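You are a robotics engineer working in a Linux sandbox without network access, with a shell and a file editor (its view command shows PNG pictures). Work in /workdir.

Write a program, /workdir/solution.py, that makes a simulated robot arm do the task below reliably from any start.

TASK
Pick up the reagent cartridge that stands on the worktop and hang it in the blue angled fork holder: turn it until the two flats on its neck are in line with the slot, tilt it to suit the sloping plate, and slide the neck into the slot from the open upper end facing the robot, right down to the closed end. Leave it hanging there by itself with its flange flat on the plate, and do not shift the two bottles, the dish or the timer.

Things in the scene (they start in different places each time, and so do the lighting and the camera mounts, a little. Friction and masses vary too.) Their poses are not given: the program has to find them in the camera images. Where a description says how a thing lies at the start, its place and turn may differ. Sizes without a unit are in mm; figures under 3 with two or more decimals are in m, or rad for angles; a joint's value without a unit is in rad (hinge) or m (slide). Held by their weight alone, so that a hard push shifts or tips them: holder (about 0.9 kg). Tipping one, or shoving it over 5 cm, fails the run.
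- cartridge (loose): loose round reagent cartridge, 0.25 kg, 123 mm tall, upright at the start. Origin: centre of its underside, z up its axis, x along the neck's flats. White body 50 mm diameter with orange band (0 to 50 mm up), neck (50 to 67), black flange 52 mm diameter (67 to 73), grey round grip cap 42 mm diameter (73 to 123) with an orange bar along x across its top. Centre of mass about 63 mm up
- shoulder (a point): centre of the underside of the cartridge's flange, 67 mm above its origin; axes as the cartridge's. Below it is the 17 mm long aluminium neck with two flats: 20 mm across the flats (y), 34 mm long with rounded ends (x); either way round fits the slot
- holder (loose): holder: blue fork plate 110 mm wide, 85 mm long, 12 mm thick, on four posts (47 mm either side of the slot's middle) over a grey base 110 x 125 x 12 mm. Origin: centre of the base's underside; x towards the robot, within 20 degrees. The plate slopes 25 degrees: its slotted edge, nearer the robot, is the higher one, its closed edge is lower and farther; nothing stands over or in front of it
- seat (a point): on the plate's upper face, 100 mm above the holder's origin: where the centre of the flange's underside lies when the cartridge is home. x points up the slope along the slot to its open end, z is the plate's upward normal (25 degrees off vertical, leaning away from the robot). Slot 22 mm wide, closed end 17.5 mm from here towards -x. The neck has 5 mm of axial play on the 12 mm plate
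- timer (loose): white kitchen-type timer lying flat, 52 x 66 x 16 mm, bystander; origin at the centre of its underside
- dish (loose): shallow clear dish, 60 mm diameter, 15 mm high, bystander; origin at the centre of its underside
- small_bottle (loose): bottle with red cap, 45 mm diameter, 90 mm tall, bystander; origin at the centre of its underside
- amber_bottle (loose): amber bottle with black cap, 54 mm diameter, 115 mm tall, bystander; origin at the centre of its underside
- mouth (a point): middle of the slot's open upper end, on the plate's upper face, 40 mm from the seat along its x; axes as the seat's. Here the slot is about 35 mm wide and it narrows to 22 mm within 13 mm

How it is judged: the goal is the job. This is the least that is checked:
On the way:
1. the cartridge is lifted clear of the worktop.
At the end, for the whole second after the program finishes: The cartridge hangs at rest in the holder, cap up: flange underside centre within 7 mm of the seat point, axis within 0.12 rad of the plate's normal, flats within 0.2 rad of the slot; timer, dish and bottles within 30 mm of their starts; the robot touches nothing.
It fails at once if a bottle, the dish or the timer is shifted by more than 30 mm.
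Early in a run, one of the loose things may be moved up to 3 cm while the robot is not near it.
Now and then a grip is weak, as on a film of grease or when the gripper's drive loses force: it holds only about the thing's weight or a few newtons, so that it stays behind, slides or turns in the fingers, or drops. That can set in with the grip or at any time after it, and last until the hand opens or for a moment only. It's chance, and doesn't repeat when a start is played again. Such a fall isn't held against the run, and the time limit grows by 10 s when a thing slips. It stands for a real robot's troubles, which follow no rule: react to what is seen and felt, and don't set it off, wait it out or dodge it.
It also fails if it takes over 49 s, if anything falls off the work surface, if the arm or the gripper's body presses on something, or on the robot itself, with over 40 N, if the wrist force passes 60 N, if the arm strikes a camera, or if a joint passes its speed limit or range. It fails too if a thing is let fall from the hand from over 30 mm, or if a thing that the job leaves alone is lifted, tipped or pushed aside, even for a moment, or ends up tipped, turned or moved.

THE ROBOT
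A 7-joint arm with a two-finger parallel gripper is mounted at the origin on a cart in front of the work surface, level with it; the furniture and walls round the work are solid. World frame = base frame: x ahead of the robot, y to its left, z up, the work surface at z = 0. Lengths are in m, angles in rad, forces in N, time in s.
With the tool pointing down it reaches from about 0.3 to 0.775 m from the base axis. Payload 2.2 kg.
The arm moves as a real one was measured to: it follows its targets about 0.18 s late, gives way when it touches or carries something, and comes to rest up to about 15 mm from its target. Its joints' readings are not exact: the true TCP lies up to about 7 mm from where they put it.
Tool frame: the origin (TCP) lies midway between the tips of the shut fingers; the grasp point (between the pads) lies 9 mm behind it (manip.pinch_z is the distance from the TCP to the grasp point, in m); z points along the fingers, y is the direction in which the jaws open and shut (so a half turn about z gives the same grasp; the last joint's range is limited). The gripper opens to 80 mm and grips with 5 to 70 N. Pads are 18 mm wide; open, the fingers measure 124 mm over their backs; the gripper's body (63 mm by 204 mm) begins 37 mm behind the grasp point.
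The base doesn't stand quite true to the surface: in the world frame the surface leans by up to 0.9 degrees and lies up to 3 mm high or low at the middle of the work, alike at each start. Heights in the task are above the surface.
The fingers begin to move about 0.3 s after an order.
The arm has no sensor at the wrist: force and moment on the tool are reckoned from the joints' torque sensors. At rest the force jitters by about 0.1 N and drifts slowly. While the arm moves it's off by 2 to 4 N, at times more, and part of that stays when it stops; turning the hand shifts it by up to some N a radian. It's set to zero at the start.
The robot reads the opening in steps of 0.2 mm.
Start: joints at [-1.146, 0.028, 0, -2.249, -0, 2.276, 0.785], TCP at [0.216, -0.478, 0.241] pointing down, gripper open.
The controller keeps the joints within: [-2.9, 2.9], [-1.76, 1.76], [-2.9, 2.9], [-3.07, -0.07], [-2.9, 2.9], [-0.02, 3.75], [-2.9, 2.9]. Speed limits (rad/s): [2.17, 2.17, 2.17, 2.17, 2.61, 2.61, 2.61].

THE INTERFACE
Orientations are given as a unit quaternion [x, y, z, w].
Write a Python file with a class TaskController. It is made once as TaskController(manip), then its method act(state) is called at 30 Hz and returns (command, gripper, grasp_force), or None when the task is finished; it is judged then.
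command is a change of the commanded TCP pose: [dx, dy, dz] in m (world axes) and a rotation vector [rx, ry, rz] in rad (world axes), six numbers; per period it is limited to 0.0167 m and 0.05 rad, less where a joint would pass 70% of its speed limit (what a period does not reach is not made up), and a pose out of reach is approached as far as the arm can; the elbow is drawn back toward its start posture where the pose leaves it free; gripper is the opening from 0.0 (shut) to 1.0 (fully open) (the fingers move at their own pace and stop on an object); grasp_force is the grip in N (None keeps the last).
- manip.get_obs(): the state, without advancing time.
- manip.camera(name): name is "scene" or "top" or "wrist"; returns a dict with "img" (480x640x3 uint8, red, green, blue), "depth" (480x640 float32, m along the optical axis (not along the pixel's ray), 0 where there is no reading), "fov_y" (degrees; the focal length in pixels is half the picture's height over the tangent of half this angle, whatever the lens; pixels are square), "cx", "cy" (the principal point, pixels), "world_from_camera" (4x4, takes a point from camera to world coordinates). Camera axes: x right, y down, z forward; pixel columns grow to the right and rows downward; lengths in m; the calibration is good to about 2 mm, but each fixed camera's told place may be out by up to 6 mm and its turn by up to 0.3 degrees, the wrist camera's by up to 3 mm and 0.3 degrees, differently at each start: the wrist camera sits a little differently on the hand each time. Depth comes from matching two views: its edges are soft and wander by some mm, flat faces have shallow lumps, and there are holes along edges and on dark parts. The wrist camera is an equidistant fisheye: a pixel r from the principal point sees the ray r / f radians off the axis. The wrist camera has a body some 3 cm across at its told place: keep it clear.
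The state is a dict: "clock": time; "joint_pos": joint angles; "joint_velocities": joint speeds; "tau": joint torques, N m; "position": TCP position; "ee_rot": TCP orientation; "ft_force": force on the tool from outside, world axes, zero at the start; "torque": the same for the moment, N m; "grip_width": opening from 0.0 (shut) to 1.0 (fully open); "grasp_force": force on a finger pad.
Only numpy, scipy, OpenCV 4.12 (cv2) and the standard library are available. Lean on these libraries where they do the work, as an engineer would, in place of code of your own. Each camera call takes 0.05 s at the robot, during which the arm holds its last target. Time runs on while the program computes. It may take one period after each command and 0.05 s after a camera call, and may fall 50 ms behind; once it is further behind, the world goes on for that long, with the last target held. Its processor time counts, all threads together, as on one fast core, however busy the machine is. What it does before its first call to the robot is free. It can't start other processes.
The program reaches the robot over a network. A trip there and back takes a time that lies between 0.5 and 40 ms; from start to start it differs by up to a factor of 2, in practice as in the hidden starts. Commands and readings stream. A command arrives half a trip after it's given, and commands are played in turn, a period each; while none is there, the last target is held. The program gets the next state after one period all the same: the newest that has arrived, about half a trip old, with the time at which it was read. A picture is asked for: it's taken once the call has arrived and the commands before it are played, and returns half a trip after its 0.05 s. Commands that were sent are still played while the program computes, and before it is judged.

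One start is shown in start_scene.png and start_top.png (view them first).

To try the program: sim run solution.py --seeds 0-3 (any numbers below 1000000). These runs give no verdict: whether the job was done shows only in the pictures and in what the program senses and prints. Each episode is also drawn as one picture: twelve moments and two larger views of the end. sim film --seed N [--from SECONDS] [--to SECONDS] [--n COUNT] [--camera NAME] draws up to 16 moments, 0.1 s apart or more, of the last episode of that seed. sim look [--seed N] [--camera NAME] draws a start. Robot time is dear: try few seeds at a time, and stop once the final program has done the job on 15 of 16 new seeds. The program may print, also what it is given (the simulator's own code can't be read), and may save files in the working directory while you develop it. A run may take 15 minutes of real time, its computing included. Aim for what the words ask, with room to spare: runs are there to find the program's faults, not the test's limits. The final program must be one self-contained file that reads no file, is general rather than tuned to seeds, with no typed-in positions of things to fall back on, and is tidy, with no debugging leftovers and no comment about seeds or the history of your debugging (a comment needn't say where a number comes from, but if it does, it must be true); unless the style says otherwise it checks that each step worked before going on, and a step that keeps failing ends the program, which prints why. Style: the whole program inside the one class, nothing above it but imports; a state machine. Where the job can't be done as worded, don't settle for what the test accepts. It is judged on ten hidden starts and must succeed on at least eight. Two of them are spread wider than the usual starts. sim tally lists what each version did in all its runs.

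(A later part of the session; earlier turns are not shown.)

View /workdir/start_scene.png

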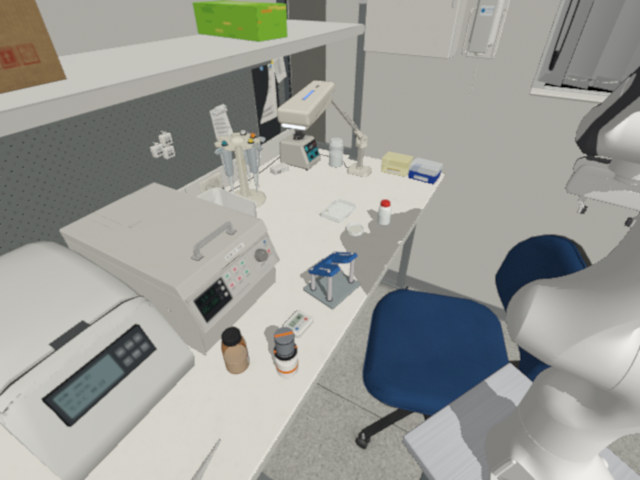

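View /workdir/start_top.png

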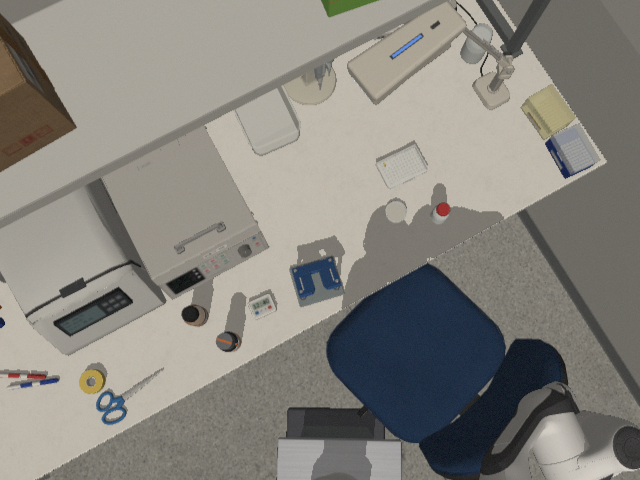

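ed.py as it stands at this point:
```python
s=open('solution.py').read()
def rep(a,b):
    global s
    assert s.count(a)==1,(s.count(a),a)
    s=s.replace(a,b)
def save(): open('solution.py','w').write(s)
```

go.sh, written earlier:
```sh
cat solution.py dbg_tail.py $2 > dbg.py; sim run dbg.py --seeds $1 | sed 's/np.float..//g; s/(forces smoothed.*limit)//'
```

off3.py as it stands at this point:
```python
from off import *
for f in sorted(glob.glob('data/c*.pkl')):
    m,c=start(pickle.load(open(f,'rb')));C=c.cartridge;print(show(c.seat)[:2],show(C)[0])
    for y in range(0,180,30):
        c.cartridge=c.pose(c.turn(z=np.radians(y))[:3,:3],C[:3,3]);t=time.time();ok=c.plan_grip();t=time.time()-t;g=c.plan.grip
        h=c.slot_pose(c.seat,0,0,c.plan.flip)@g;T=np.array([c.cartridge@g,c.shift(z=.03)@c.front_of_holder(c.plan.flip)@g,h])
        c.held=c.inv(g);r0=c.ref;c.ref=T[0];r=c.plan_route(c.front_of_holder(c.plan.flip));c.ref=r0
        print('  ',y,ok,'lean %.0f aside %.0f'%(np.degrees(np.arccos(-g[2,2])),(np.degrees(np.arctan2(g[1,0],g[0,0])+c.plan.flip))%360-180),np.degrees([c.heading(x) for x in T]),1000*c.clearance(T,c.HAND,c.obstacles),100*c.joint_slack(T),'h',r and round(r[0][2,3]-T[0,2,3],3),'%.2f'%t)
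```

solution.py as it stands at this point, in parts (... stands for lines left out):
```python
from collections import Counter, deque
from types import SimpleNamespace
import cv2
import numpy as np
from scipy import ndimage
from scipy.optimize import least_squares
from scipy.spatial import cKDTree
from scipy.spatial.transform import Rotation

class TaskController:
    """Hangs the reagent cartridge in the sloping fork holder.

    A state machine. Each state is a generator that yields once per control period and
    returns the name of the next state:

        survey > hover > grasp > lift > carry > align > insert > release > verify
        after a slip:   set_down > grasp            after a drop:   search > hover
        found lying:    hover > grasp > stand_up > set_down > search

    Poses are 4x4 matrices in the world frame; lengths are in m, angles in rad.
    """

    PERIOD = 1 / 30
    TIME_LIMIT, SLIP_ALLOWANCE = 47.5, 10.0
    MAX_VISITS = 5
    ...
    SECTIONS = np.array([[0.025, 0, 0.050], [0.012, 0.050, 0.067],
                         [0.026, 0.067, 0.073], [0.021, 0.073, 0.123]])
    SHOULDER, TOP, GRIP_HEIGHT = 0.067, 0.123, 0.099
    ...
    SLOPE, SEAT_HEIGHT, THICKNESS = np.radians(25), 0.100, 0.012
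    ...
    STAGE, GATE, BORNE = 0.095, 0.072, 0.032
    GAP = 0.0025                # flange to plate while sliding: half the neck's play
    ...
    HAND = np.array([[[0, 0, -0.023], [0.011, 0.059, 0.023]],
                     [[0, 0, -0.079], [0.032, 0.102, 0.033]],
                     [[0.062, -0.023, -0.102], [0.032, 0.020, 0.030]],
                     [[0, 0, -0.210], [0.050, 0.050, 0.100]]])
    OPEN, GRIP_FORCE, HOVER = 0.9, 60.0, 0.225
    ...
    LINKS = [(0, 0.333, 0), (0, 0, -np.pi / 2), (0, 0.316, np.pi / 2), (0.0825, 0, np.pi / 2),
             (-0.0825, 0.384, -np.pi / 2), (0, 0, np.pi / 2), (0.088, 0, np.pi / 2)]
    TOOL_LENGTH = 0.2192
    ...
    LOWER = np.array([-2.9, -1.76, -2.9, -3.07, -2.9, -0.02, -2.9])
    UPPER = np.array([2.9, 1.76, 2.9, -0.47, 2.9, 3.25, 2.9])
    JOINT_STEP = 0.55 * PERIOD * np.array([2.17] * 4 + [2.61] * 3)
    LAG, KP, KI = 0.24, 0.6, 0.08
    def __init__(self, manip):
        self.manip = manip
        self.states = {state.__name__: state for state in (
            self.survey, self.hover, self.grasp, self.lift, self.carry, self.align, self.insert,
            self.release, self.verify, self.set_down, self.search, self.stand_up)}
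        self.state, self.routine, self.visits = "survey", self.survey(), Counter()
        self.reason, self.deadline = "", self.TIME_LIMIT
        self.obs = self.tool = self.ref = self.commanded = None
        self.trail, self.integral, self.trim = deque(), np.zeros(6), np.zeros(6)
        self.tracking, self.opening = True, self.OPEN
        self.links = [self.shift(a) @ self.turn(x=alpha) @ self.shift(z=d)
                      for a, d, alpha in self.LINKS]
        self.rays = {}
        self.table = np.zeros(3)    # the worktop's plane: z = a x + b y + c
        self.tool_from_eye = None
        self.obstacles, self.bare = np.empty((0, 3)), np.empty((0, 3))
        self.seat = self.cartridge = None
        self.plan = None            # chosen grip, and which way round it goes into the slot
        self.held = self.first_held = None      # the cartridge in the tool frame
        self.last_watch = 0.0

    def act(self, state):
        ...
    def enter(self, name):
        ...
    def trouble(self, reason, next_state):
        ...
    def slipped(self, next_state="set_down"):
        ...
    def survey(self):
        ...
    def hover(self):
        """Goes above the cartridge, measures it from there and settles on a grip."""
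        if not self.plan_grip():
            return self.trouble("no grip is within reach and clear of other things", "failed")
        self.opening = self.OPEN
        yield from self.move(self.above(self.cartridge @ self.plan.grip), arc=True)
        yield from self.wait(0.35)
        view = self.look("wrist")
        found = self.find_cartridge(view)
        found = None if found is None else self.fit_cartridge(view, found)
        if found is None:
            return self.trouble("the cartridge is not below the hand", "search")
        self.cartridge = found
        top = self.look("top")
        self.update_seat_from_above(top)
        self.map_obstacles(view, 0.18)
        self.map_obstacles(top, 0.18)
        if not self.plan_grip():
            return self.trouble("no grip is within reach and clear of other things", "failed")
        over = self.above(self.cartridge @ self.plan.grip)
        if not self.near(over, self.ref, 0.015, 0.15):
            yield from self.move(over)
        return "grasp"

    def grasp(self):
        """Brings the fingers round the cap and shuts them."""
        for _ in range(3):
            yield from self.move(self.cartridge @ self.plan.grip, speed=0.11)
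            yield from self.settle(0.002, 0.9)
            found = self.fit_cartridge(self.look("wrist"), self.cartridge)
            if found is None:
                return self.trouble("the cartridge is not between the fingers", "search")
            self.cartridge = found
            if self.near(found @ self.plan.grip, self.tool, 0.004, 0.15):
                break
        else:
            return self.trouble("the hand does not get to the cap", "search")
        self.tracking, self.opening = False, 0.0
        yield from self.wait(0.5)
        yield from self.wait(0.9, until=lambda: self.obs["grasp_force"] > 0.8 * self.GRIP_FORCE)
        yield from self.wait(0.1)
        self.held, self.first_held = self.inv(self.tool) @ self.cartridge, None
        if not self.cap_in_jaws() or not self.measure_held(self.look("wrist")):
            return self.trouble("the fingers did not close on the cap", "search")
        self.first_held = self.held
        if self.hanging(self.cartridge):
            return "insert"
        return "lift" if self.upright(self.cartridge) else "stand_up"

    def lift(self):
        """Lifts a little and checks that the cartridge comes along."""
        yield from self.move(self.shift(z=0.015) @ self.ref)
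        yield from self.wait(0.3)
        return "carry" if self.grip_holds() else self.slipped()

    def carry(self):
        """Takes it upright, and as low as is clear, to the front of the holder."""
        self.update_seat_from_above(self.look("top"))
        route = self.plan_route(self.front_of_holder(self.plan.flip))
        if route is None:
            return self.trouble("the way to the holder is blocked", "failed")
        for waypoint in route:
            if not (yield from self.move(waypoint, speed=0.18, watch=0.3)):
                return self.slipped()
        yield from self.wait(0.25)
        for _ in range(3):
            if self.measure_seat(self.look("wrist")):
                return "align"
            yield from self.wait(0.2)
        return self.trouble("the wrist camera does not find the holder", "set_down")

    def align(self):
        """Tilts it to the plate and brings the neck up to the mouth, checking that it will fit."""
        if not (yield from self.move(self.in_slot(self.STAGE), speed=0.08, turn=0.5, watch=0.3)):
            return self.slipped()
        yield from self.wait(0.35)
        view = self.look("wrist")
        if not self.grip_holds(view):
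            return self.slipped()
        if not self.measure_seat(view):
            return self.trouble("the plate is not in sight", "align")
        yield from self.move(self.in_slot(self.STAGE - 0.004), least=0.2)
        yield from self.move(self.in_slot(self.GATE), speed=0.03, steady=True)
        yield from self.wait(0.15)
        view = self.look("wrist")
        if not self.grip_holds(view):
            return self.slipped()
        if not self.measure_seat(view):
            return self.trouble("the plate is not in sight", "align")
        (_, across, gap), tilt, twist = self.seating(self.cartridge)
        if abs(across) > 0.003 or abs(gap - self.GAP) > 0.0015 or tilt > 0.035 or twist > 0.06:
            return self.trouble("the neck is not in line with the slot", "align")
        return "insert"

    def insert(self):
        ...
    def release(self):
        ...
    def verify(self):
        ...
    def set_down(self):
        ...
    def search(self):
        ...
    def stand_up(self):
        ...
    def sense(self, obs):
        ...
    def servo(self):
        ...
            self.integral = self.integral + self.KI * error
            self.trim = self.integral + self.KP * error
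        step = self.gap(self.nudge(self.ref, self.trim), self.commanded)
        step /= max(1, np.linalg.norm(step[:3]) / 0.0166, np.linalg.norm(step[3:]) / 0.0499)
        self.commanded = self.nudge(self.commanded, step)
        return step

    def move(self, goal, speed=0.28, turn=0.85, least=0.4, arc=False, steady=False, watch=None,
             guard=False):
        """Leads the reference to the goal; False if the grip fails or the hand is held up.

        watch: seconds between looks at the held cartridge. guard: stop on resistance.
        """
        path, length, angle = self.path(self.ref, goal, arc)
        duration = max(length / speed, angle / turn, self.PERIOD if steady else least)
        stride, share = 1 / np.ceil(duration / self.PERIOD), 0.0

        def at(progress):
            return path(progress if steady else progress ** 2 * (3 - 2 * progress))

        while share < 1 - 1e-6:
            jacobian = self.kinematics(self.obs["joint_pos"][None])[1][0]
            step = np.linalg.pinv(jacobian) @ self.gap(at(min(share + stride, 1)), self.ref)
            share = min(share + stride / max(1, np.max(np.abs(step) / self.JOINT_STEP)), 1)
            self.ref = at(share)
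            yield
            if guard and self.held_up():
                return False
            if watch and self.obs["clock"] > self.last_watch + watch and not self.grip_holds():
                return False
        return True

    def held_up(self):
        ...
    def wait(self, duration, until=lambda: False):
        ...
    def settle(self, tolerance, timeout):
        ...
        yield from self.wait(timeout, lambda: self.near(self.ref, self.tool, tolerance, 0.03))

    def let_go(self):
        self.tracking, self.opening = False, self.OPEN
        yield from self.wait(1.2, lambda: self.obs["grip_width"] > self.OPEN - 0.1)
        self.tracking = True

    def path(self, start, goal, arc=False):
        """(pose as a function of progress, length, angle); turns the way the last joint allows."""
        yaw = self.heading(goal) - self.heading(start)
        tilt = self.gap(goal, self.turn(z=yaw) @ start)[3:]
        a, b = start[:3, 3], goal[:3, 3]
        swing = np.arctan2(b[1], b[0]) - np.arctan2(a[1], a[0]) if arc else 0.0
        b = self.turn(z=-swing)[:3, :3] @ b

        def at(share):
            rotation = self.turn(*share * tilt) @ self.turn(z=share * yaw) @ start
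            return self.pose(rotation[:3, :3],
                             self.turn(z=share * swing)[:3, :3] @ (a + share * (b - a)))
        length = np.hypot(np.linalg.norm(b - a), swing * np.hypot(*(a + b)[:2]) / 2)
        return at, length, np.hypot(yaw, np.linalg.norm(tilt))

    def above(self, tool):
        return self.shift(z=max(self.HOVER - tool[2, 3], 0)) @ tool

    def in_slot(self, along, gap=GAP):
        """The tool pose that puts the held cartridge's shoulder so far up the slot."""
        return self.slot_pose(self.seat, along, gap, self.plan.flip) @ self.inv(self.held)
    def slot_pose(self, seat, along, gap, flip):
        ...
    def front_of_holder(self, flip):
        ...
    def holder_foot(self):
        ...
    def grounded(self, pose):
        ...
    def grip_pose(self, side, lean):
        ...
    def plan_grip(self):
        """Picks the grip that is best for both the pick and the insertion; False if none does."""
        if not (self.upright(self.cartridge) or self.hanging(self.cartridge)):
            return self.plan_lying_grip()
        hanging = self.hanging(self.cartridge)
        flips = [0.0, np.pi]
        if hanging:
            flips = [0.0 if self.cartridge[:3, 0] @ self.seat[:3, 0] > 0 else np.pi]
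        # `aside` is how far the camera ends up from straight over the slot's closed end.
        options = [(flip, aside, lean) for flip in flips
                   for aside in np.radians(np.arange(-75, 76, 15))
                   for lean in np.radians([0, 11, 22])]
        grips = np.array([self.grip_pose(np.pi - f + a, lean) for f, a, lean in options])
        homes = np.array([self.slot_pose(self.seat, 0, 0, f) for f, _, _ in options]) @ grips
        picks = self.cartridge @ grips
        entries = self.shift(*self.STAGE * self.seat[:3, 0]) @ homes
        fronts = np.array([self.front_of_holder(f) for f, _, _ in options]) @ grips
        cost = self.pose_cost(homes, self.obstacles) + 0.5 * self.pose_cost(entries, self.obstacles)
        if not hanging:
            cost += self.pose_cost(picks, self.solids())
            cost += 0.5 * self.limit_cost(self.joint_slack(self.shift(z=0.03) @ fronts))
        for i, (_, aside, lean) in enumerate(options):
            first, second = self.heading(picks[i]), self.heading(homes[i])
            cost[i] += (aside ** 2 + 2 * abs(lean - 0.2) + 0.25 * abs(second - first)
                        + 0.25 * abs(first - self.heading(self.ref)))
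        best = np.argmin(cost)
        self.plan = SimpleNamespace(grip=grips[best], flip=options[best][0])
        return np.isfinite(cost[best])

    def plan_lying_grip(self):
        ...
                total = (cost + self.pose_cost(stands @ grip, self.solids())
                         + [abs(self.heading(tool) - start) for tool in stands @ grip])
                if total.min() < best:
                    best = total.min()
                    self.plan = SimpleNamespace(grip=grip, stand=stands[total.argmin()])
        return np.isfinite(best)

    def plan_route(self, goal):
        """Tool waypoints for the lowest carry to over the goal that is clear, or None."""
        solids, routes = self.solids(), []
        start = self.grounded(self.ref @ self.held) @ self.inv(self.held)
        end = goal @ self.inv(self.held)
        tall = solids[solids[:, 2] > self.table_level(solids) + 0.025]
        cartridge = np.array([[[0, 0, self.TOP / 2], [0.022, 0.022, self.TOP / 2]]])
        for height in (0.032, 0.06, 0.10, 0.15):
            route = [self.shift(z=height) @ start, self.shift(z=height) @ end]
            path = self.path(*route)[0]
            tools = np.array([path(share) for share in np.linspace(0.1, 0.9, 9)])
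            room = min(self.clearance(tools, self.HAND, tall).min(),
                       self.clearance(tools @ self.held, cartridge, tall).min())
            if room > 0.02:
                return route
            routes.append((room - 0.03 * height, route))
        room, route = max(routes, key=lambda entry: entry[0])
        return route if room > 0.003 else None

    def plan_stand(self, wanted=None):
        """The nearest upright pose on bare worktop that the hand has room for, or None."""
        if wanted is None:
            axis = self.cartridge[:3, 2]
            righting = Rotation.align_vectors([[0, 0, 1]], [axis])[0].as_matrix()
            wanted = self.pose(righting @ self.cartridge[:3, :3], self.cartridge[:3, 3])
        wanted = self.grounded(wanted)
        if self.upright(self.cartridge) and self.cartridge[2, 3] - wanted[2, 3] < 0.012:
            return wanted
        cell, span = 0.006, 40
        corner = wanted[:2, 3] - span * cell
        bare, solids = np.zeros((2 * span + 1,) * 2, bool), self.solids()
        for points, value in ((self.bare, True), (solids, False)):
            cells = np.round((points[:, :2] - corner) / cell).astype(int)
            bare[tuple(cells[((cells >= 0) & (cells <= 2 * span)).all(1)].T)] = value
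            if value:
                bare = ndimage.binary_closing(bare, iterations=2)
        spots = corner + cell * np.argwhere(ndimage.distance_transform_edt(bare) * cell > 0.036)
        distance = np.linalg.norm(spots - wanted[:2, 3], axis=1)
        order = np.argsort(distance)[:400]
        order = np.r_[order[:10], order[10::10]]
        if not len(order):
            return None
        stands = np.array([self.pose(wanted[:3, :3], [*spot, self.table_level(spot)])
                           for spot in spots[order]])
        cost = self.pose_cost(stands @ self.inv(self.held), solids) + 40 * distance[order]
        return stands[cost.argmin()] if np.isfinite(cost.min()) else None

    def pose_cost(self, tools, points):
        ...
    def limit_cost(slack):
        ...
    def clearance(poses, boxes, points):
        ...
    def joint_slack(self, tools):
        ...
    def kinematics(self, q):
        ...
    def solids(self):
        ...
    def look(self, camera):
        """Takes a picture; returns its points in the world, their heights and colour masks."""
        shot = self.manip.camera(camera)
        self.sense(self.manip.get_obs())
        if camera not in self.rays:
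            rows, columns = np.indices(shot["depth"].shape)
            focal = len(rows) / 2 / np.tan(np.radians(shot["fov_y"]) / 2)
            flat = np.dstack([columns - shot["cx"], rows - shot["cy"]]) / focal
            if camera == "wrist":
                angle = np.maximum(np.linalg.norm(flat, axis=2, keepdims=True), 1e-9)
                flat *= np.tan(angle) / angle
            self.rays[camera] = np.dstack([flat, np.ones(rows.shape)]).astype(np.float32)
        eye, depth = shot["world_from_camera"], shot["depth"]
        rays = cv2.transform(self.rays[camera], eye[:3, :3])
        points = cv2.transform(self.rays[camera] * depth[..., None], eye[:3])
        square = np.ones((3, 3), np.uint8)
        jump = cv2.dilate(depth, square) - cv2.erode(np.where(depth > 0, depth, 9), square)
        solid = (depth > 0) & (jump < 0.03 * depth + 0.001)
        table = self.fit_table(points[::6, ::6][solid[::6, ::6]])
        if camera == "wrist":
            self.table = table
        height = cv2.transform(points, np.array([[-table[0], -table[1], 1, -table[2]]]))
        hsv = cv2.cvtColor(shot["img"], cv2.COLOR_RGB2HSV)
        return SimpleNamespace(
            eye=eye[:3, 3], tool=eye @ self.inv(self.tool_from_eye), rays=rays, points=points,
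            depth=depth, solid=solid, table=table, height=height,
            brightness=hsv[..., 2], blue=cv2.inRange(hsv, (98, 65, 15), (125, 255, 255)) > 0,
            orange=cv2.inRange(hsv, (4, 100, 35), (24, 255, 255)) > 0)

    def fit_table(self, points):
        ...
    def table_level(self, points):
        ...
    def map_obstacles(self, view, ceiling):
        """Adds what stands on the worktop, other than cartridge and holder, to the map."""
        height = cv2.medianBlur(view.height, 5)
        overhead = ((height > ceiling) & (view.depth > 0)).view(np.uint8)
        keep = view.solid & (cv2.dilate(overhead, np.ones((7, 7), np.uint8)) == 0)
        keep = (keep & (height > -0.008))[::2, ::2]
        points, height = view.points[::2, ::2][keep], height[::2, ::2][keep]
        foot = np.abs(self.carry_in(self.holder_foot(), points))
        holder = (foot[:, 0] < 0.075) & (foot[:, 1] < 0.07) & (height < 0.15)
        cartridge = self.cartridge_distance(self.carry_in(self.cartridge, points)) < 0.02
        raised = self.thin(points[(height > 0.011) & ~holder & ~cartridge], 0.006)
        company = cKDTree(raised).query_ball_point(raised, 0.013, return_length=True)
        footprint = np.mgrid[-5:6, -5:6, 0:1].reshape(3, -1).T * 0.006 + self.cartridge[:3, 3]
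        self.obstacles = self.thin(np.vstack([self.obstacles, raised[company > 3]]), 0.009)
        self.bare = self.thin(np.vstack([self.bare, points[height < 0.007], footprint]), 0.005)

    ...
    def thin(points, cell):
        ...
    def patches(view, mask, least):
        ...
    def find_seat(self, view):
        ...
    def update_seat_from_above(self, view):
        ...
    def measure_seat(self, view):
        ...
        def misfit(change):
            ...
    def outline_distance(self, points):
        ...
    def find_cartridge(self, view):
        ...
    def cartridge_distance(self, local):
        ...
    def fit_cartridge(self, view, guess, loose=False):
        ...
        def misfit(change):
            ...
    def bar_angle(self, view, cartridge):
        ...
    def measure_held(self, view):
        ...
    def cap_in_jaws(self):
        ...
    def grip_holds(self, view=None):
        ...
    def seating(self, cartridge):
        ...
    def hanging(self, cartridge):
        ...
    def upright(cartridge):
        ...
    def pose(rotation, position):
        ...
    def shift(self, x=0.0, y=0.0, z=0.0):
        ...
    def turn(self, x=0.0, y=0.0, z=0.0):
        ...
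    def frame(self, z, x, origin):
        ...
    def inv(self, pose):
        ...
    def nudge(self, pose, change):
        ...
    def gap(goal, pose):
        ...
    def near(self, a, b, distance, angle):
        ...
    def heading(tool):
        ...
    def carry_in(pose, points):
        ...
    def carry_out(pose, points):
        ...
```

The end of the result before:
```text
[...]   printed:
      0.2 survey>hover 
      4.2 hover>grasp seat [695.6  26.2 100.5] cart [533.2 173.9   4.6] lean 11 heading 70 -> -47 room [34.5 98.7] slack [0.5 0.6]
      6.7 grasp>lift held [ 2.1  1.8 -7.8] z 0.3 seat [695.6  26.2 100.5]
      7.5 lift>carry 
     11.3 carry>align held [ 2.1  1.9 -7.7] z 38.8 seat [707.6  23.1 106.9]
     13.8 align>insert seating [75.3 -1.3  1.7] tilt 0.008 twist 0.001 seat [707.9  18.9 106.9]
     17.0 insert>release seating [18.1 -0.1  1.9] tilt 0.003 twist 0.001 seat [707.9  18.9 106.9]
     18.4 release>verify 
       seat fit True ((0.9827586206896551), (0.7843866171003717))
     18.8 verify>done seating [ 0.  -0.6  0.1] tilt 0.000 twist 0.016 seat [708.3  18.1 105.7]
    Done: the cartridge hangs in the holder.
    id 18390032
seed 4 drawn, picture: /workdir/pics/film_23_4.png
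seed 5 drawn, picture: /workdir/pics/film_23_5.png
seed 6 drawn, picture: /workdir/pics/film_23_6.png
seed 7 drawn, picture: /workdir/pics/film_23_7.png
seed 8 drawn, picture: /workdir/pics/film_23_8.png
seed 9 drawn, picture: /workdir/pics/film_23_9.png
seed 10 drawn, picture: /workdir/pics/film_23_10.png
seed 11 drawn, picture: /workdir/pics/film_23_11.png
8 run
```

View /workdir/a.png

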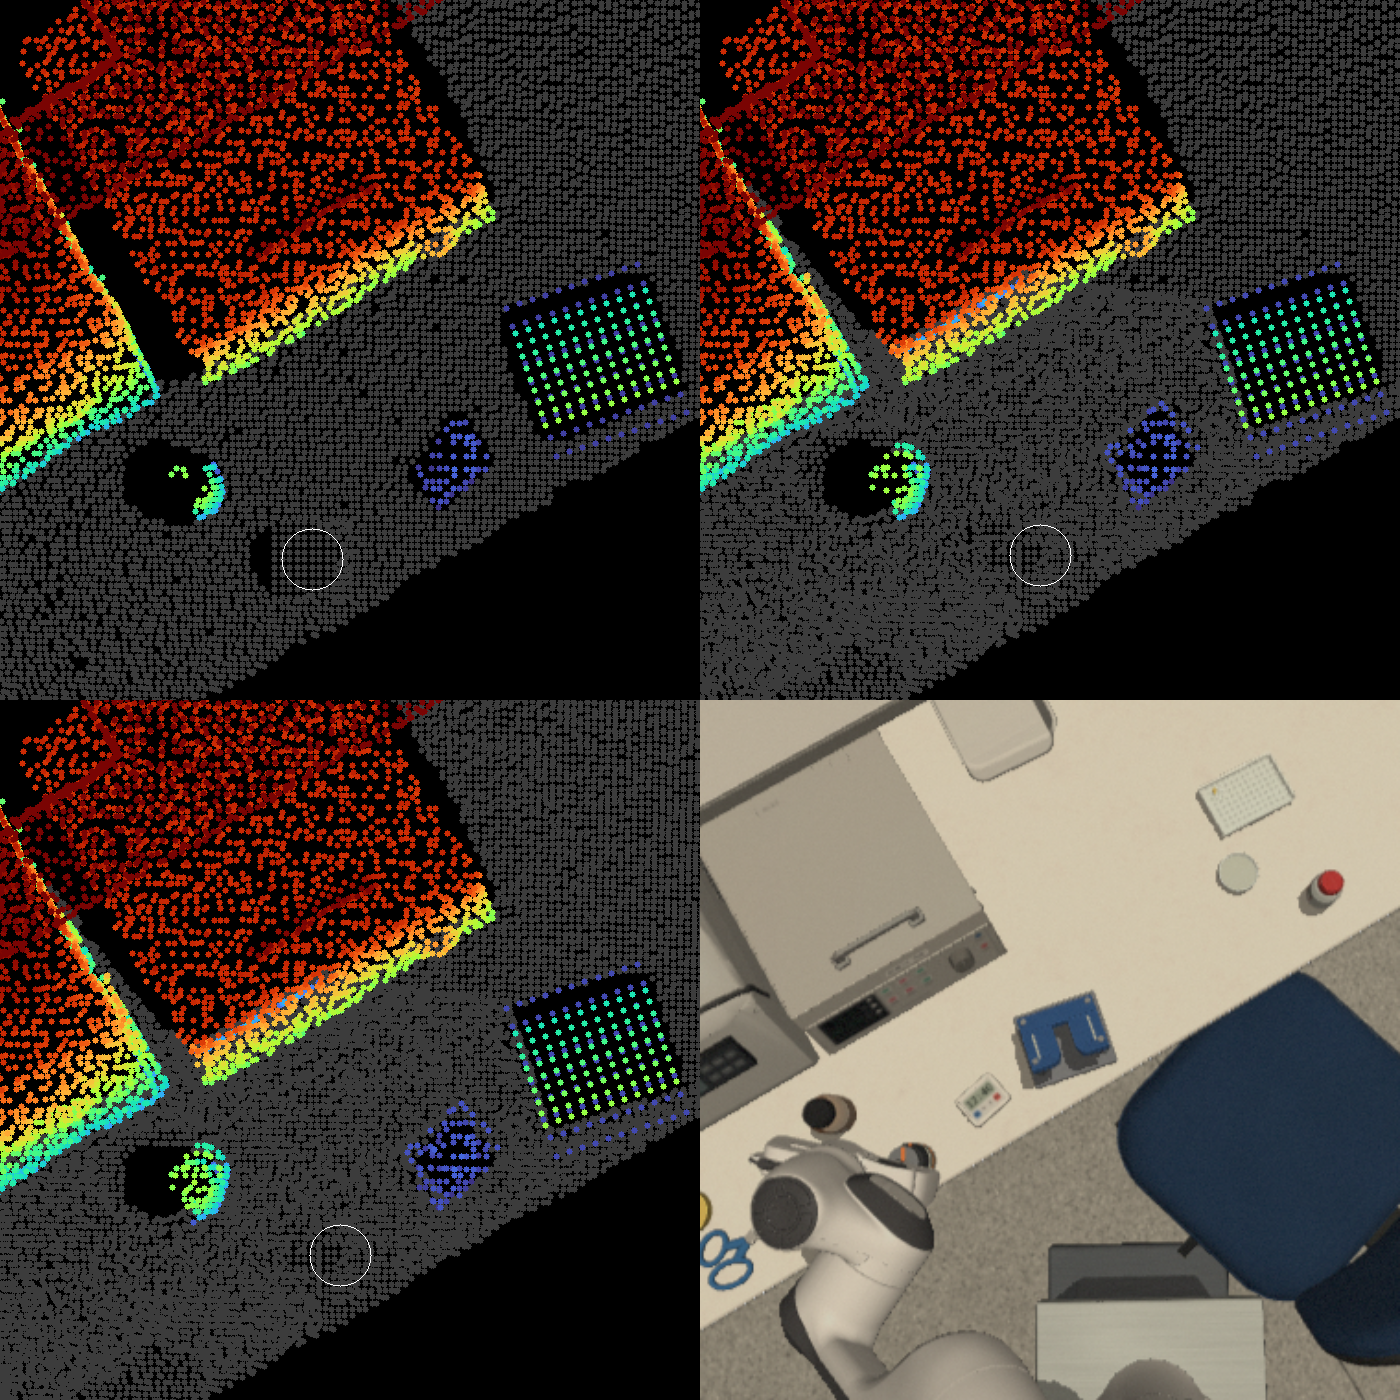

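```bash
cd /workdir; sim film --seed 6 --from 3.4 --to 6.2 --n 16 --camera wrist; ls -t pics | head -2
```

```text
picture: /workdir/pics/part_1_6.png
part_1_6.png
film_23_11.png
```

View /workdir/pics/part_1_6.png

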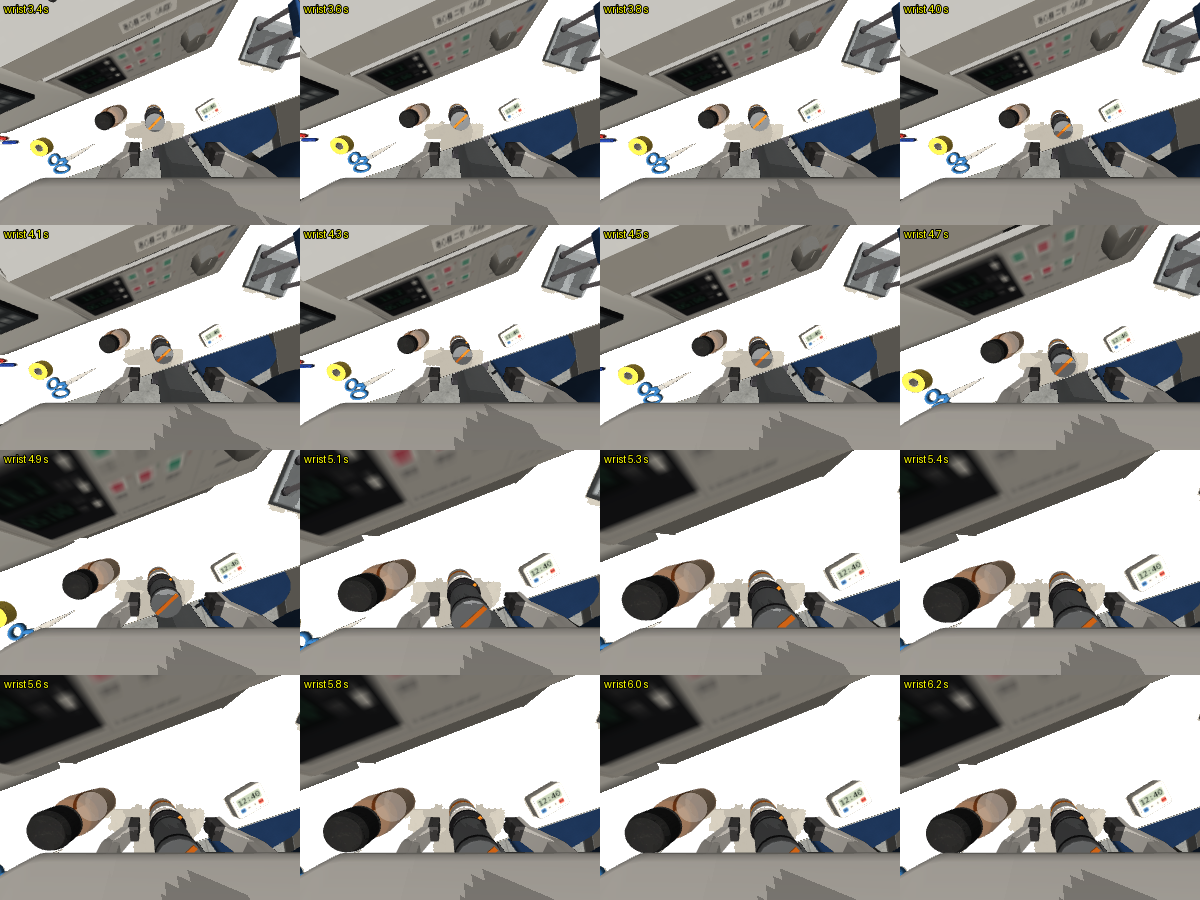

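```bash
cd /workdir; rm data/r*; cat > p4.py <<'E'
from ed import *
rep('''            self.survey, self.hover, self.grasp, self.lift, self.carry, self.align, self.insert,
            self.release, self.verify, self.set_down, self.search, self.stand_up)}''','''            self.survey, self.hover, self.approach, self.grasp, self.lift, self.carry, self.align,
            self.insert, self.release, self.verify, self.set_down, self.search, self.stand_up)}''')
rep('''survey > hover > grasp > lift''','''survey > hover > approach > grasp > lift''')
rep("hover > grasp > stand_up","hover > approach > grasp > stand_up")
rep('''            yield from self.move(over)
        return "grasp"
''','''            yield from self.move(over)
        return "approach"

    def approach(self):
        """Stops with the fingers just over the cap and checks that nothing has been moved."""
        yield from self.move(self.shift(z=0.05) @ self.cartridge @ self.plan.grip, speed=0.14)
        yield from self.wait(0.2)
        view = self.look("wrist")
        found = self.fit_cartridge(view, self.cartridge)
        if found is None or not self.near(found, self.cartridge, 0.01, np.inf):
            yield from self.move(self.above(self.ref), speed=0.16)
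            return self.trouble("the cartridge has been moved", "hover")
        self.cartridge, grip = found, (found @ self.plan.grip)[None]
        before = self.clearance(grip, self.HAND, self.obstacles)
        self.map_obstacles(view, 0.18)
        if self.clearance(grip, self.HAND, self.obstacles) < min(before - 0.006, 0.012):
            yield from self.move(self.above(self.ref), speed=0.16)
            return self.trouble("something has come in the way", "hover")
        return "grasp"
''')
rep("self.plan.grip, speed=0.11)","self.plan.grip, speed=0.07)")
rep('''        route = self.plan_route(self.front_of_holder(self.plan.flip))
        if route is None:
            return self.trouble("the way to the holder is blocked", "failed")
        for waypoint in route:
            if not (yield from self.move(waypoint, speed=0.18, watch=0.3)):
                return self.slipped()
''','''        route = self.plan_route(self.front_of_holder(self.plan.flip))
        if route is None:
            return self.trouble("the way to the holder is blocked", "set_down")
        if not ((yield from self.move(route.at(0), speed=0.12, watch=0.25))
                and (yield from self.follow(route, speed=0.16, watch=0.25))):
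            return self.slipped()
''')
rep('''        return "carry" if self.grip_holds() else self.slipped()
''','''        view = self.look("wrist")
        if not self.grip_holds(view):
            return self.slipped()
        self.map_obstacles(view, 0.18)
        return "carry"
''')
a=s.index("    def move(self, goal");b=s.index("        stride, share =")
rep(s[a:b],'''    def move(self, goal, arc=False, **manner):
        return (yield from self.follow(self.path(self.ref, goal, arc), **manner))

    def follow(self, path, speed=0.28, turn=0.85, least=0.4, steady=False, watch=None, guard=False):
        """Leads the reference along the path; False if the grip fails or the hand is held up.

        steady: at constant speed. watch: seconds between looks at the held cartridge.
        guard: stop on resistance. It slows down wherever a joint would turn too fast.
        """
        duration = max(path.length / speed, path.angle / turn, self.PERIOD if steady else least)
''')
rep("return path(progress if","return path.at(progress if")
a=s.index("    def path(self");b=s.index("    def above(")
rep(s[a:b],'''    def path(self, start, goal, arc=False, bow=0.0, lead=0.0):
        """A path between tool poses that turns the way the last joint allows.

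        arc: round the base. bow: bent this far towards it. lead: turning early (+) or late (-).
        """
        yaw = self.heading(goal) - self.heading(start)
        tilt = self.gap(goal, self.turn(z=yaw) @ start)[3:]
        a, b = start[:3, 3], goal[:3, 3]
        swing = np.arctan2(b[1], b[0]) - np.arctan2(a[1], a[0]) if arc else 0.0
        b = self.turn(z=-swing)[:3, :3] @ b
        inward = -(a + b) * [1, 1, 0] / np.hypot(*(a + b)[:2])

        def at(share):
            hump = share * (1 - share)
            rotation = self.turn(*share * tilt) @ self.turn(z=(share + lead * hump) * yaw) @ start
            place = a + share * (b - a) + 4 * hump * bow * inward
            return self.pose(rotation[:3, :3], self.turn(z=share * swing)[:3, :3] @ place)

        sides = [np.linalg.norm(b - a), swing * np.hypot(*(a + b)[:2]) / 2, 2 * bow]
        return SimpleNamespace(at=at, length=np.linalg.norm(sides),
                               angle=np.hypot(yaw, np.linalg.norm(tilt)))

''')
a=s.index("    def plan_route(");b=s.index("    def plan_stand(")
rep(s[a:b],'''    def plan_route(self, goal):
        """The lowest clear path that carries the cartridge to over the goal, or None."""
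        start = self.grounded(self.ref @ self.held) @ self.inv(self.held)
        end = goal @ self.inv(self.held)
        solids = self.solids()
        solids = solids[solids[:, 2] > self.table_level(solids) + 0.028]
        cartridge = np.array([[[0, 0, self.TOP / 2], [0.023, 0.023, self.TOP / 2]]])
        enough = np.clip(self.clearance(np.array([start, end]), self.HAND, solids).min() - 0.004,
                         0.008, 0.018)
        best, most = None, 0.003
        for height in (0.034, 0.06, 0.10, 0.15):
            raised = self.shift(z=height)
            for bow, lead in ((0, 0), (0, -1), (0, 1), (0.03, 0), (0.03, -1), (0.03, 1)):
                path = self.path(raised @ start, raised @ end, bow=bow, lead=lead)
                tools = np.array([path.at(share) for share in np.linspace(0.08, 0.92, 10)])
                room = min(self.clearance(tools, self.HAND, solids).min(),
                           self.clearance(tools @ self.held, cartridge, solids).min())
                if room > enough:
                    return path
                if room > most:
                    best, most = path, room
        return best

''')
rep("np.arange(-75, 76, 15)","np.arange(-90, 91, 15)")
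a=s.index("        keep = (keep & (height > -0.008))");b=s.index("        foot = np.abs(")
rep(s[a:b],'''        keep = (keep & (height > -0.008))[::view.stride, ::view.stride]
        points, height = (a[::view.stride, ::view.stride][keep] for a in (view.points, height))
        bare, points = points[height < 0.007][::2], self.thin(points[height > 0.011], 0.005)
''')
rep('''        holder = (foot[:, 0] < 0.075) & (foot[:, 1] < 0.07) & (height < 0.15)
''','''        holder = (foot < [0.075, 0.07, 0.15]).all(1)
        in_tool = self.carry_in(view.tool, points)[:, None]
        hand = (np.abs(in_tool - self.HAND[:, 0]) < self.HAND[:, 1] + 0.009).all(2).any(1)
''')
rep("self.thin(points[(height > 0.011) & ~holder & ~cartridge], 0.006)","points[~(holder | hand | cartridge)]")
rep("[self.bare, points[height < 0.007], footprint]","[self.bare, bare, footprint]")
rep("* 0.006 + self.cartridge[:3, 3]","* 0.006\n        footprint += self.grounded(self.cartridge)[:3, 3]")
rep('''            eye=eye[:3, 3], tool=eye @ self.inv(self.tool_from_eye), rays=rays, points=points,
''','''            tool=eye @ self.inv(self.tool_from_eye) if camera == "wrist" else self.tool,
            stride=3 if camera == "wrist" else 1, eye=eye[:3, 3], rays=rays, points=points,
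''')
save()
E
python3 p4.py; sed -i 's/round(r\[0\]\[2,3\]/round(r.at(0)[2,3]/; s/r=c.plan_route/t=time.time();r=c.plan_route/; s/;c.ref=r0/;c.ref=r0;t=time.time()-t/' off3.py; OMP_NUM_THREADS=1 python3 off3.py | sed 's/np.float..//g'
cat > inj.py <<'E'

import os
Dbg=TaskController
class TaskController(Dbg):
    t0=None; over=False; ts=None
    def inject(s,st):
        if s.t0 is None and s.state==WHEN:
            if s.ts is None: s.ts=st['clock']
            if st['clock']>s.ts+AFTER: s.t0=st['clock']; print('   INJECT',s.t0,1000*s.seating(s.tool@s.held)[0])
    def alter(s,o):
        if o is None or s.t0 is None or s.over: return o
        if o[1]>.5: s.over=True; return o
        if KIND=='weak': return o[0],o[1],5.
        if s.obs['clock']<s.t0+DUR: return o[0],.56,o[2]
        return o
E
mk(){ (cat inj.py; echo "WHEN,AFTER,KIND,DUR='$2',$3,'$4',$5") > i_$1.py; }
mk a carry 1.2 drop .5; mk b align .9 drop .5; mk c align 0 weak 0; mk d insert 1.0 drop .5; mk e insert .3 drop .5
bash go.sh 8 i_a.py;bash go.sh 9 i_b.py;bash go.sh 10 i_c.py;bash go.sh 11 i_d.py
```

```text
(array([622.6, 102.4, 101.9]), (163.3)) [496.6 244.5   0.6]
   0 True lean 11 aside 45 [45.  28.3 26.6] [38.9 57.  32.6] [ 38.5  43.7 111.3] h 0.036 0.01
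   30 True lean 11 aside -30 [  0.  -46.7 -45.5] [25.6 28.5 31.5] [ 40.6  60.8 107.5] h 0.036 0.01
   60 True lean 11 aside -30 [ 30.  -46.7 -45.5] [34.9 28.5 31.5] [ 36.2  60.8 107.5] h 0.036 0.01
   90 True lean 11 aside -30 [ 60.  -46.7 -45.5] [24.7 28.5 31.5] [ 43.3  60.8 107.5] h 0.036 0.01
   120 True lean 11 aside 60 [-0.  43.3 41.2] [25.6 63.7 48.3] [ 40.6  47.7 109.5] h 0.036 0.01
   150 True lean 11 aside 45 [15.  28.3 26.6] [28.7 57.  32.6] [ 37.   43.7 111.3] h 0.036 0.01
(array([662. ,  39.5, 105.4]), (-177.6)) [482.9 278.5   5.6]
   0 True lean 11 aside 45 [45.  47.4 45.7] [ 26.2 100.   78.6] [39.3 56.6 85.3] h 0.033 0.01
   30 True lean 11 aside 15 [45.  17.4 16.8] [ 26.2 100.   64. ] [39.3 47.2 92.4] h 0.033 0.01
   60 True lean 11 aside -15 [ 45.  -12.6 -12. ] [26.2 80.1 57.6] [39.3 47.6 92.2] h 0.033 0.01
   90 True lean 11 aside -45 [ 45.  -42.6 -40.9] [26.2 71.8 87.1] [39.3 57.6 84.7] h 0.033 0.01
   120 True lean 11 aside -75 [ 45.  -72.6 -70.2] [ 26.2  94.9 100. ] [39.3 50.  70.2] h 0.033 0.01
   150 True lean 11 aside 75 [45.  77.4 75.1] [ 26.2 100.   83.4] [39.3 70.7 71.2] h 0.033 0.01
(array([628. , -35.4, 100. ]), (159.0)) [445.6 202.8   3. ]
   0 True lean 11 aside -30 [-30.  -51.  -49.8] [ 37.8 100.  100. ] [ 45.   55.  107.9] h 0.058 0.04
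   30 True lean 0 aside 0 [ 30. -21. -21.] [ 54.8 100.  100. ] [57.  69.9 90.3] h 0.058 0.04
   60 True lean 0 aside 0 [ 60. -21. -21.] [ 62.5 100.  100. ] [57.  69.9 90.3] h 0.058 0.04
   90 True lean 0 aside 30 [-60.   9.   9.] [ 57.2 100.   62.4] [57.  69.9 90.3] h 0.058 0.04
   120 True lean 0 aside 0 [-60. -21. -21.] [ 57.2 100.  100. ] [57.  69.9 90.3] h 0.058 0.05
   150 True lean 11 aside -15 [-45.  -36.  -35.4] [ 52.4 100.  100. ] [ 49.4  48.6 109.9] h 0.058 0.05
(array([512.8, 122.4, 104. ]), (-160.7)) [352.4 350.1   4.3]
   0 True lean 11 aside 0 [ 0.  19.3 19.3] [ 32.6 100.   32.2] [ 41.5  30.4 101.5] h 0.035 0.01
   30 True lean 0 aside -15 [15.   4.3  4.3] [ 39.9 100.   23.2] [ 58.3  44.6 119.5] h 0.035 0.01
   60 True lean 0 aside -15 [45.   4.3  4.3] [ 43.8 100.   23.2] [ 58.3  44.6 119.5] h 0.035 0.01
   90 True lean 11 aside 30 [120.   49.3  48.1] [ 30.7 100.   31.1] [ 56.1  36.4 104.7] h 0.035 0.02
   120 True lean 11 aside 45 [-15.   64.3  62.6] [ 24.1 100.   34.7] [ 48.6  39.  107.9] h 0.035 0.01
   150 True lean 11 aside 30 [ 0.  49.3 48.1] [ 32.6 100.   31.1] [ 41.5  36.4 104.7] h 0.035 0.01
(array([704.3, -16.9, 107.5]), (176.8)) [464.  273.6   6.6]
   0 True lean 11 aside 45 [45.  41.8 40.1] [ 38.2 100.   53.3] [36.7 62.4 51.2] h 0.034 0.01
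   30 True lean 11 aside 15 [45.  11.8 11.2] [ 38.2 100.   78.8] [36.7 53.4 61.8] h 0.034 0.01
   60 True lean 11 aside 0 [60.  -3.2 -3.2] [ 32.1 100.   88.3] [40.9 52.5 62.9] h 0.034 0.01
   90 True lean 11 aside -30 [ 60.  -33.2 -32. ] [ 32.1 100.   90.8] [40.9 58.3 56.8] h 0.034 0.01
   120 True lean 22 aside -45 [ 75.  -48.2 -44.8] [ 24.1 100.  100. ] [40.2 53.5 76.1] h 0.034 0.01
   150 True lean 11 aside 45 [15.  41.8 40.1] [ 20.6 100.   53.3] [36.9 62.4 51.2] h 0.034 0.01
(array([670.3,  31.4,  97.1]), (163.2)) [486.7 331.7  -1.9]
   0 True lean 0 aside 30 [210.   13.2  13.2] [13.2 64.  91. ] [61.8 75.5 58.9] h 0.06 0.08
   30 True lean 0 aside 0 [210.  -16.8 -16.8] [13.2 56.8 92. ] [61.8 75.5 58.9] h 0.06 0.08
   60 True lean 0 aside -30 [210.  -46.8 -46.8] [ 13.2  55.3 100. ] [61.8 75.5 58.9] h 0.06 0.09
   90 True lean 0 aside -60 [210.  -76.8 -76.8] [ 13.2  95.7 100. ] [61.8 67.2 58.9] h 0.06 0.06
   120 True lean 0 aside 90 [210.   73.2  73.2] [13.2 73.  98.9] [61.8 75.5 58.9] h 0.034 0.03
   150 True lean 0 aside 60 [210.   43.2  43.2] [13.2 61.  90.7] [61.8 75.5 58.9] h 0.034 0.04
(array([628.1,  70.7,  96.1]), (171.3)) [470.7 212.3  -4.9]
   0 True lean 11 aside -30 [-30.  -38.7 -37.5] [34.  59.1 47.5] [ 46.2  52.9 106.3] h 0.035 0.01
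   30 True lean 0 aside 0 [30.  -8.7 -8.7] [44.7 61.3 38.1] [58.8 69.2 87.6] h 0.035 0.01
   60 True lean 0 aside 0 [60.  -8.7 -8.7] [53.1 61.3 38.1] [58.8 69.2 87.6] h 0.035 0.01
   90 True lean 0 aside 30 [-60.   21.3  21.3] [27.3 68.2 36.6] [58.8 69.2 87.6] h 0.035 0.01
   120 True lean 11 aside 15 [-45.    6.3   5.7] [28.4 74.8 41.5] [ 51.9  40.1 109.6] h 0.035 0.01
   150 True lean 11 aside -15 [-45.  -23.7 -23.1] [28.4 59.4 34.6] [ 51.9  46.7 108.3] h 0.035 0.01
(array([664. ,   7.5, 104.2]), (169.8)) [469.1 286.    3.7]
   0 True lean 11 aside 45 [45.  34.8 33.1] [ 24.6 100.  100. ] [37.5 52.3 88.8] h 0.034 0.01
   30 True lean 11 aside 30 [60.  19.8 18.6] [ 30.2 100.  100. ] [41.5 48.  92.1] h 0.034 0.01
   60 True lean 11 aside 0 [ 60.  -10.2 -10.2] [ 30.2  92.7 100. ] [41.5 47.1 93.4] h 0.034 0.01
   90 True lean 11 aside -30 [ 60.  -40.2 -39. ] [ 30.2  85.4 100. ] [41.5 56.2 87.4] h 0.034 0.01
   120 True lean 11 aside -60 [ 60.  -70.2 -68.1] [ 30.2 100.  100. ] [41.5 56.1 74.3] h 0.034 0.01
   150 True lean 11 aside 45 [195.   34.8  33.1] [ 24.3 100.  100. ] [76.7 52.3 88.8] h 0.034 0.01
seed 8: ran (13.45 s, 0.22 s of it while the program computed)
  peaks : {'wrist_N': 3.39, 'joint_speed': 0.49}
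  printed:
      0.2 survey>hover 
      4.4 hover>approach seat [623.6  19.1 102.5] cart [470.4 257.5   6.1] lean 11 heading -21 -> 11 room [24.7 73.9] slack [0.5 1.1]
      5.2 approach>grasp 
      7.3 grasp>lift held [-3.2  0.1 -7.9] z 0.2 seat [623.6  19.1 102.5]
      8.1 lift>carry 
       INJECT 9.4667 [  95.3 -216.5  -41.6]
       cart fit failed ((0.39430449069003287), 913, (2.0840230382515936))
       grip: w 44.9 F 0.0 [-0.   0.1 -0.1  9.4 -2.6  4.5]
    10.1 s, carry: the grip did not hold
     10.1 carry>set_down held [-3.2  0.2 -7.9] z 34.3 seat [623.6  19.1 102.5]
       cart fit failed ((0.5151515151515151), 363, (1.4519856988526176))
    10.2 s, set_down: the cartridge is out of the hand
     10.2 set_down>search 
     12.1 search>hover 
    12.1 s, hover: no grip is within reach and clear of other things
     12.1 hover>failed seat [623.6  19.1 102.5] cart [536.6 120.4  32.3] lean 11 heading 21 -> 11 room [ 0.  73.9] slack [-1.   1.1]
    Stopped: no grip is within reach and clear of other things.
    id 18617002
seed 8 drawn, picture: /workdir/pics/film_24_8.png
1 run
seed 9: ran (20.74 s, 0.29 s of it while the program computed)
  peaks : {'wrist_N': 3.68, 'joint_speed': 0.52}
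  printed:
      0.2 survey>hover 
      4.7 hover>approach seat [706.9 -62.1 103.7] cart [429.4 333.7   6. ] lean 11 heading 79 -> 13 room [30.2 87.4] slack [0.4 0.6]
      5.5 approach>grasp 
      7.5 grasp>lift held [-0.1  2.2 -8. ] z 0.6 seat [706.9 -62.1 103.7]
      8.3 lift>carry 
     12.8 carry>align held [-0.1  2.2 -8. ] z 41.1 seat [705.7 -68.7 108.3]
       INJECT 13.7333 [98.2 -4.5 -7.5]
       grip: w 44.9 F 0.0 [ 16.1   3.    9.6  15.6 102.9  -7.8]
    14.3 s, align: the grip did not hold
     14.3 align>set_down seating [70.7  4.1 -2.4] tilt 0.108 twist 0.014 seat [705.7 -68.7 108.3]
       cart fit failed ((0.5046439628482973), 646, (1.4750918891237863))
    14.3 s, set_down: the cartridge is out of the hand
     14.3 set_down>search 
     16.1 search>hover 
       cart fit failed ((0.30957683741648107), 449, (2.365729037068609))
    17.3 s, hover: the cartridge is not below the hand
     17.3 hover>search seat [705.7 -68.7 108.3] cart [661.9 -81.4   5.7] lean 22 heading 13 -> 11 room [100. 100.] slack [0.3 0.9]
     18.5 search>hover 
    19.4 s, hover: no grip is within reach and clear of other things
     19.4 hover>failed seat [705.7 -68.7 108.3] cart [608.7 -89.3  17.4] lean 22 heading 13 -> 11 room [100. 100.] slack [0.9 0.9]
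    Stopped: no grip is within reach and clear of other things.
    id 18692741
seed 9 drawn, picture: /workdir/pics/film_25_9.png
1 run
seed 10: ran (27.7 s, 0.29 s of it while the program computed)
  peaks : {'wrist_N': 5.48, 'joint_speed': 0.42}
  printed:
      0.2 survey>hover 
      4.6 hover>approach seat [561.6 106.8 106.9] cart [418.4 235.5   3.5] lean 0 heading 86 -> 15 room [41.2 29.9] slack [0.5 1.2]
      5.4 approach>grasp 
      7.6 grasp>lift held [ 1.6 -0.6 -8.9] z -0.0 seat [561.6 106.8 106.9]
      8.3 lift>carry 
       seat fit True ((0.8419753086419753), (0.6960486322188449))
     11.2 carry>align held [ 1.5 -0.5 -9. ] z 39.9 seat [565.4 100.5 105.4]
       INJECT 11.325 [ 93.1  -5.7 -39.5]
       grip: w 41.7 F 5.0 [-0.1  0.1  0.3  2.6  4.4  4.3]
    11.7 s, align: the grip did not hold
     11.7 align>set_down seating [ 96.5  -4.  -35.5] tilt 0.358 twist 0.051 seat [565.4 100.5 105.4]
     14.0 set_down>grasp 
     16.4 grasp>lift held [-0.5 -0.5 -9.4] z -0.3 seat [565.4 100.5 105.4]
     17.2 lift>carry 
       seat fit True ((0.8684863523573201), (0.6804511278195489))
     18.8 carry>align held [-0.5 -0.5 -9.4] z 36.3 seat [565.1 100.8 105.5]
     21.3 align>insert seating [75.3 -2.1  2.2] tilt 0.013 twist 0.004 seat [565.1  96.2 104.6]
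     24.5 insert>release seating [18.3 -0.1  2. ] tilt 0.001 twist 0.003 seat [565.1  96.2 104.6]
     25.9 release>verify 
     26.3 verify>done seating [-0.5 -0.9  0.2] tilt 0.003 twist 0.028 seat [566.2  94.1 102.5]
    Done: the cartridge hangs in the holder.
    id 18815147
seed 10 drawn, picture: /workdir/pics/film_26_10.png
1 run
seed 11: ran (25.02 s, 0.31 s of it while the program computed)
  peaks : {'wrist_N': 3.11, 'joint_speed': 0.49}
  printed:
      0.2 survey>hover 
      4.2 hover>approach seat [695.6  26.2 100.5] cart [533.4 172.8   4.7] lean 11 heading 70 -> -47 room [ 34.7 100. ] slack [0.5 0.6]
      5.1 approach>grasp 
      7.0 grasp>lift held [ 1.4  1.8 -9.5] z 0.2 seat [695.6  26.2 100.5]
      7.7 lift>carry 
     11.7 carry>align held [ 1.4  1.9 -9.4] z 40.9 seat [707.7  23.1 106.9]
     14.2 align>insert seating [74.3 -2.1  1.8] tilt 0.015 twist 0.002 seat [707.9  18.9 106.9]
       INJECT 15.2583 [50.  -0.4  2.3]
       grip: w 44.9 F 0.3 [   5.1   -0.9    5.5   77.    93.4 -145.9]
    15.8 s, insert: the grip did not hold
     15.8 insert>release seating [27.7  1.3  0.7] tilt 0.101 twist 0.160 seat [707.9  18.9 106.9]
     17.2 release>verify 
       seat fit True ((0.9878048780487805), (0.7770034843205574))
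    17.5 s, verify: it hangs short of the seat
     17.5 verify>grasp seating [16.7 -0.7  0.2] tilt 0.006 twist 0.120 seat [709.5  17.  106.2]
     21.3 grasp>insert held [-0.8  2.1 -7.4] z 39.2 seat [709.5  17.  106.2]
     21.9 insert>release seating [-0.3  2.1 -1.4] tilt 0.005 twist 0.112 seat [709.5  17.  106.2]
     23.3 release>verify 
       seat fit True ((0.9755501222493888), (0.6920821114369502))
     23.6 verify>done seating [ 0.1 -0.5  0.1] tilt 0.003 twist 0.003 seat [708.9  13.8 104.8]
    Done: the cartridge hangs in the holder.
    id 18944684
seed 11 drawn, picture: /workdir/pics/film_27_11.png
1 run
```

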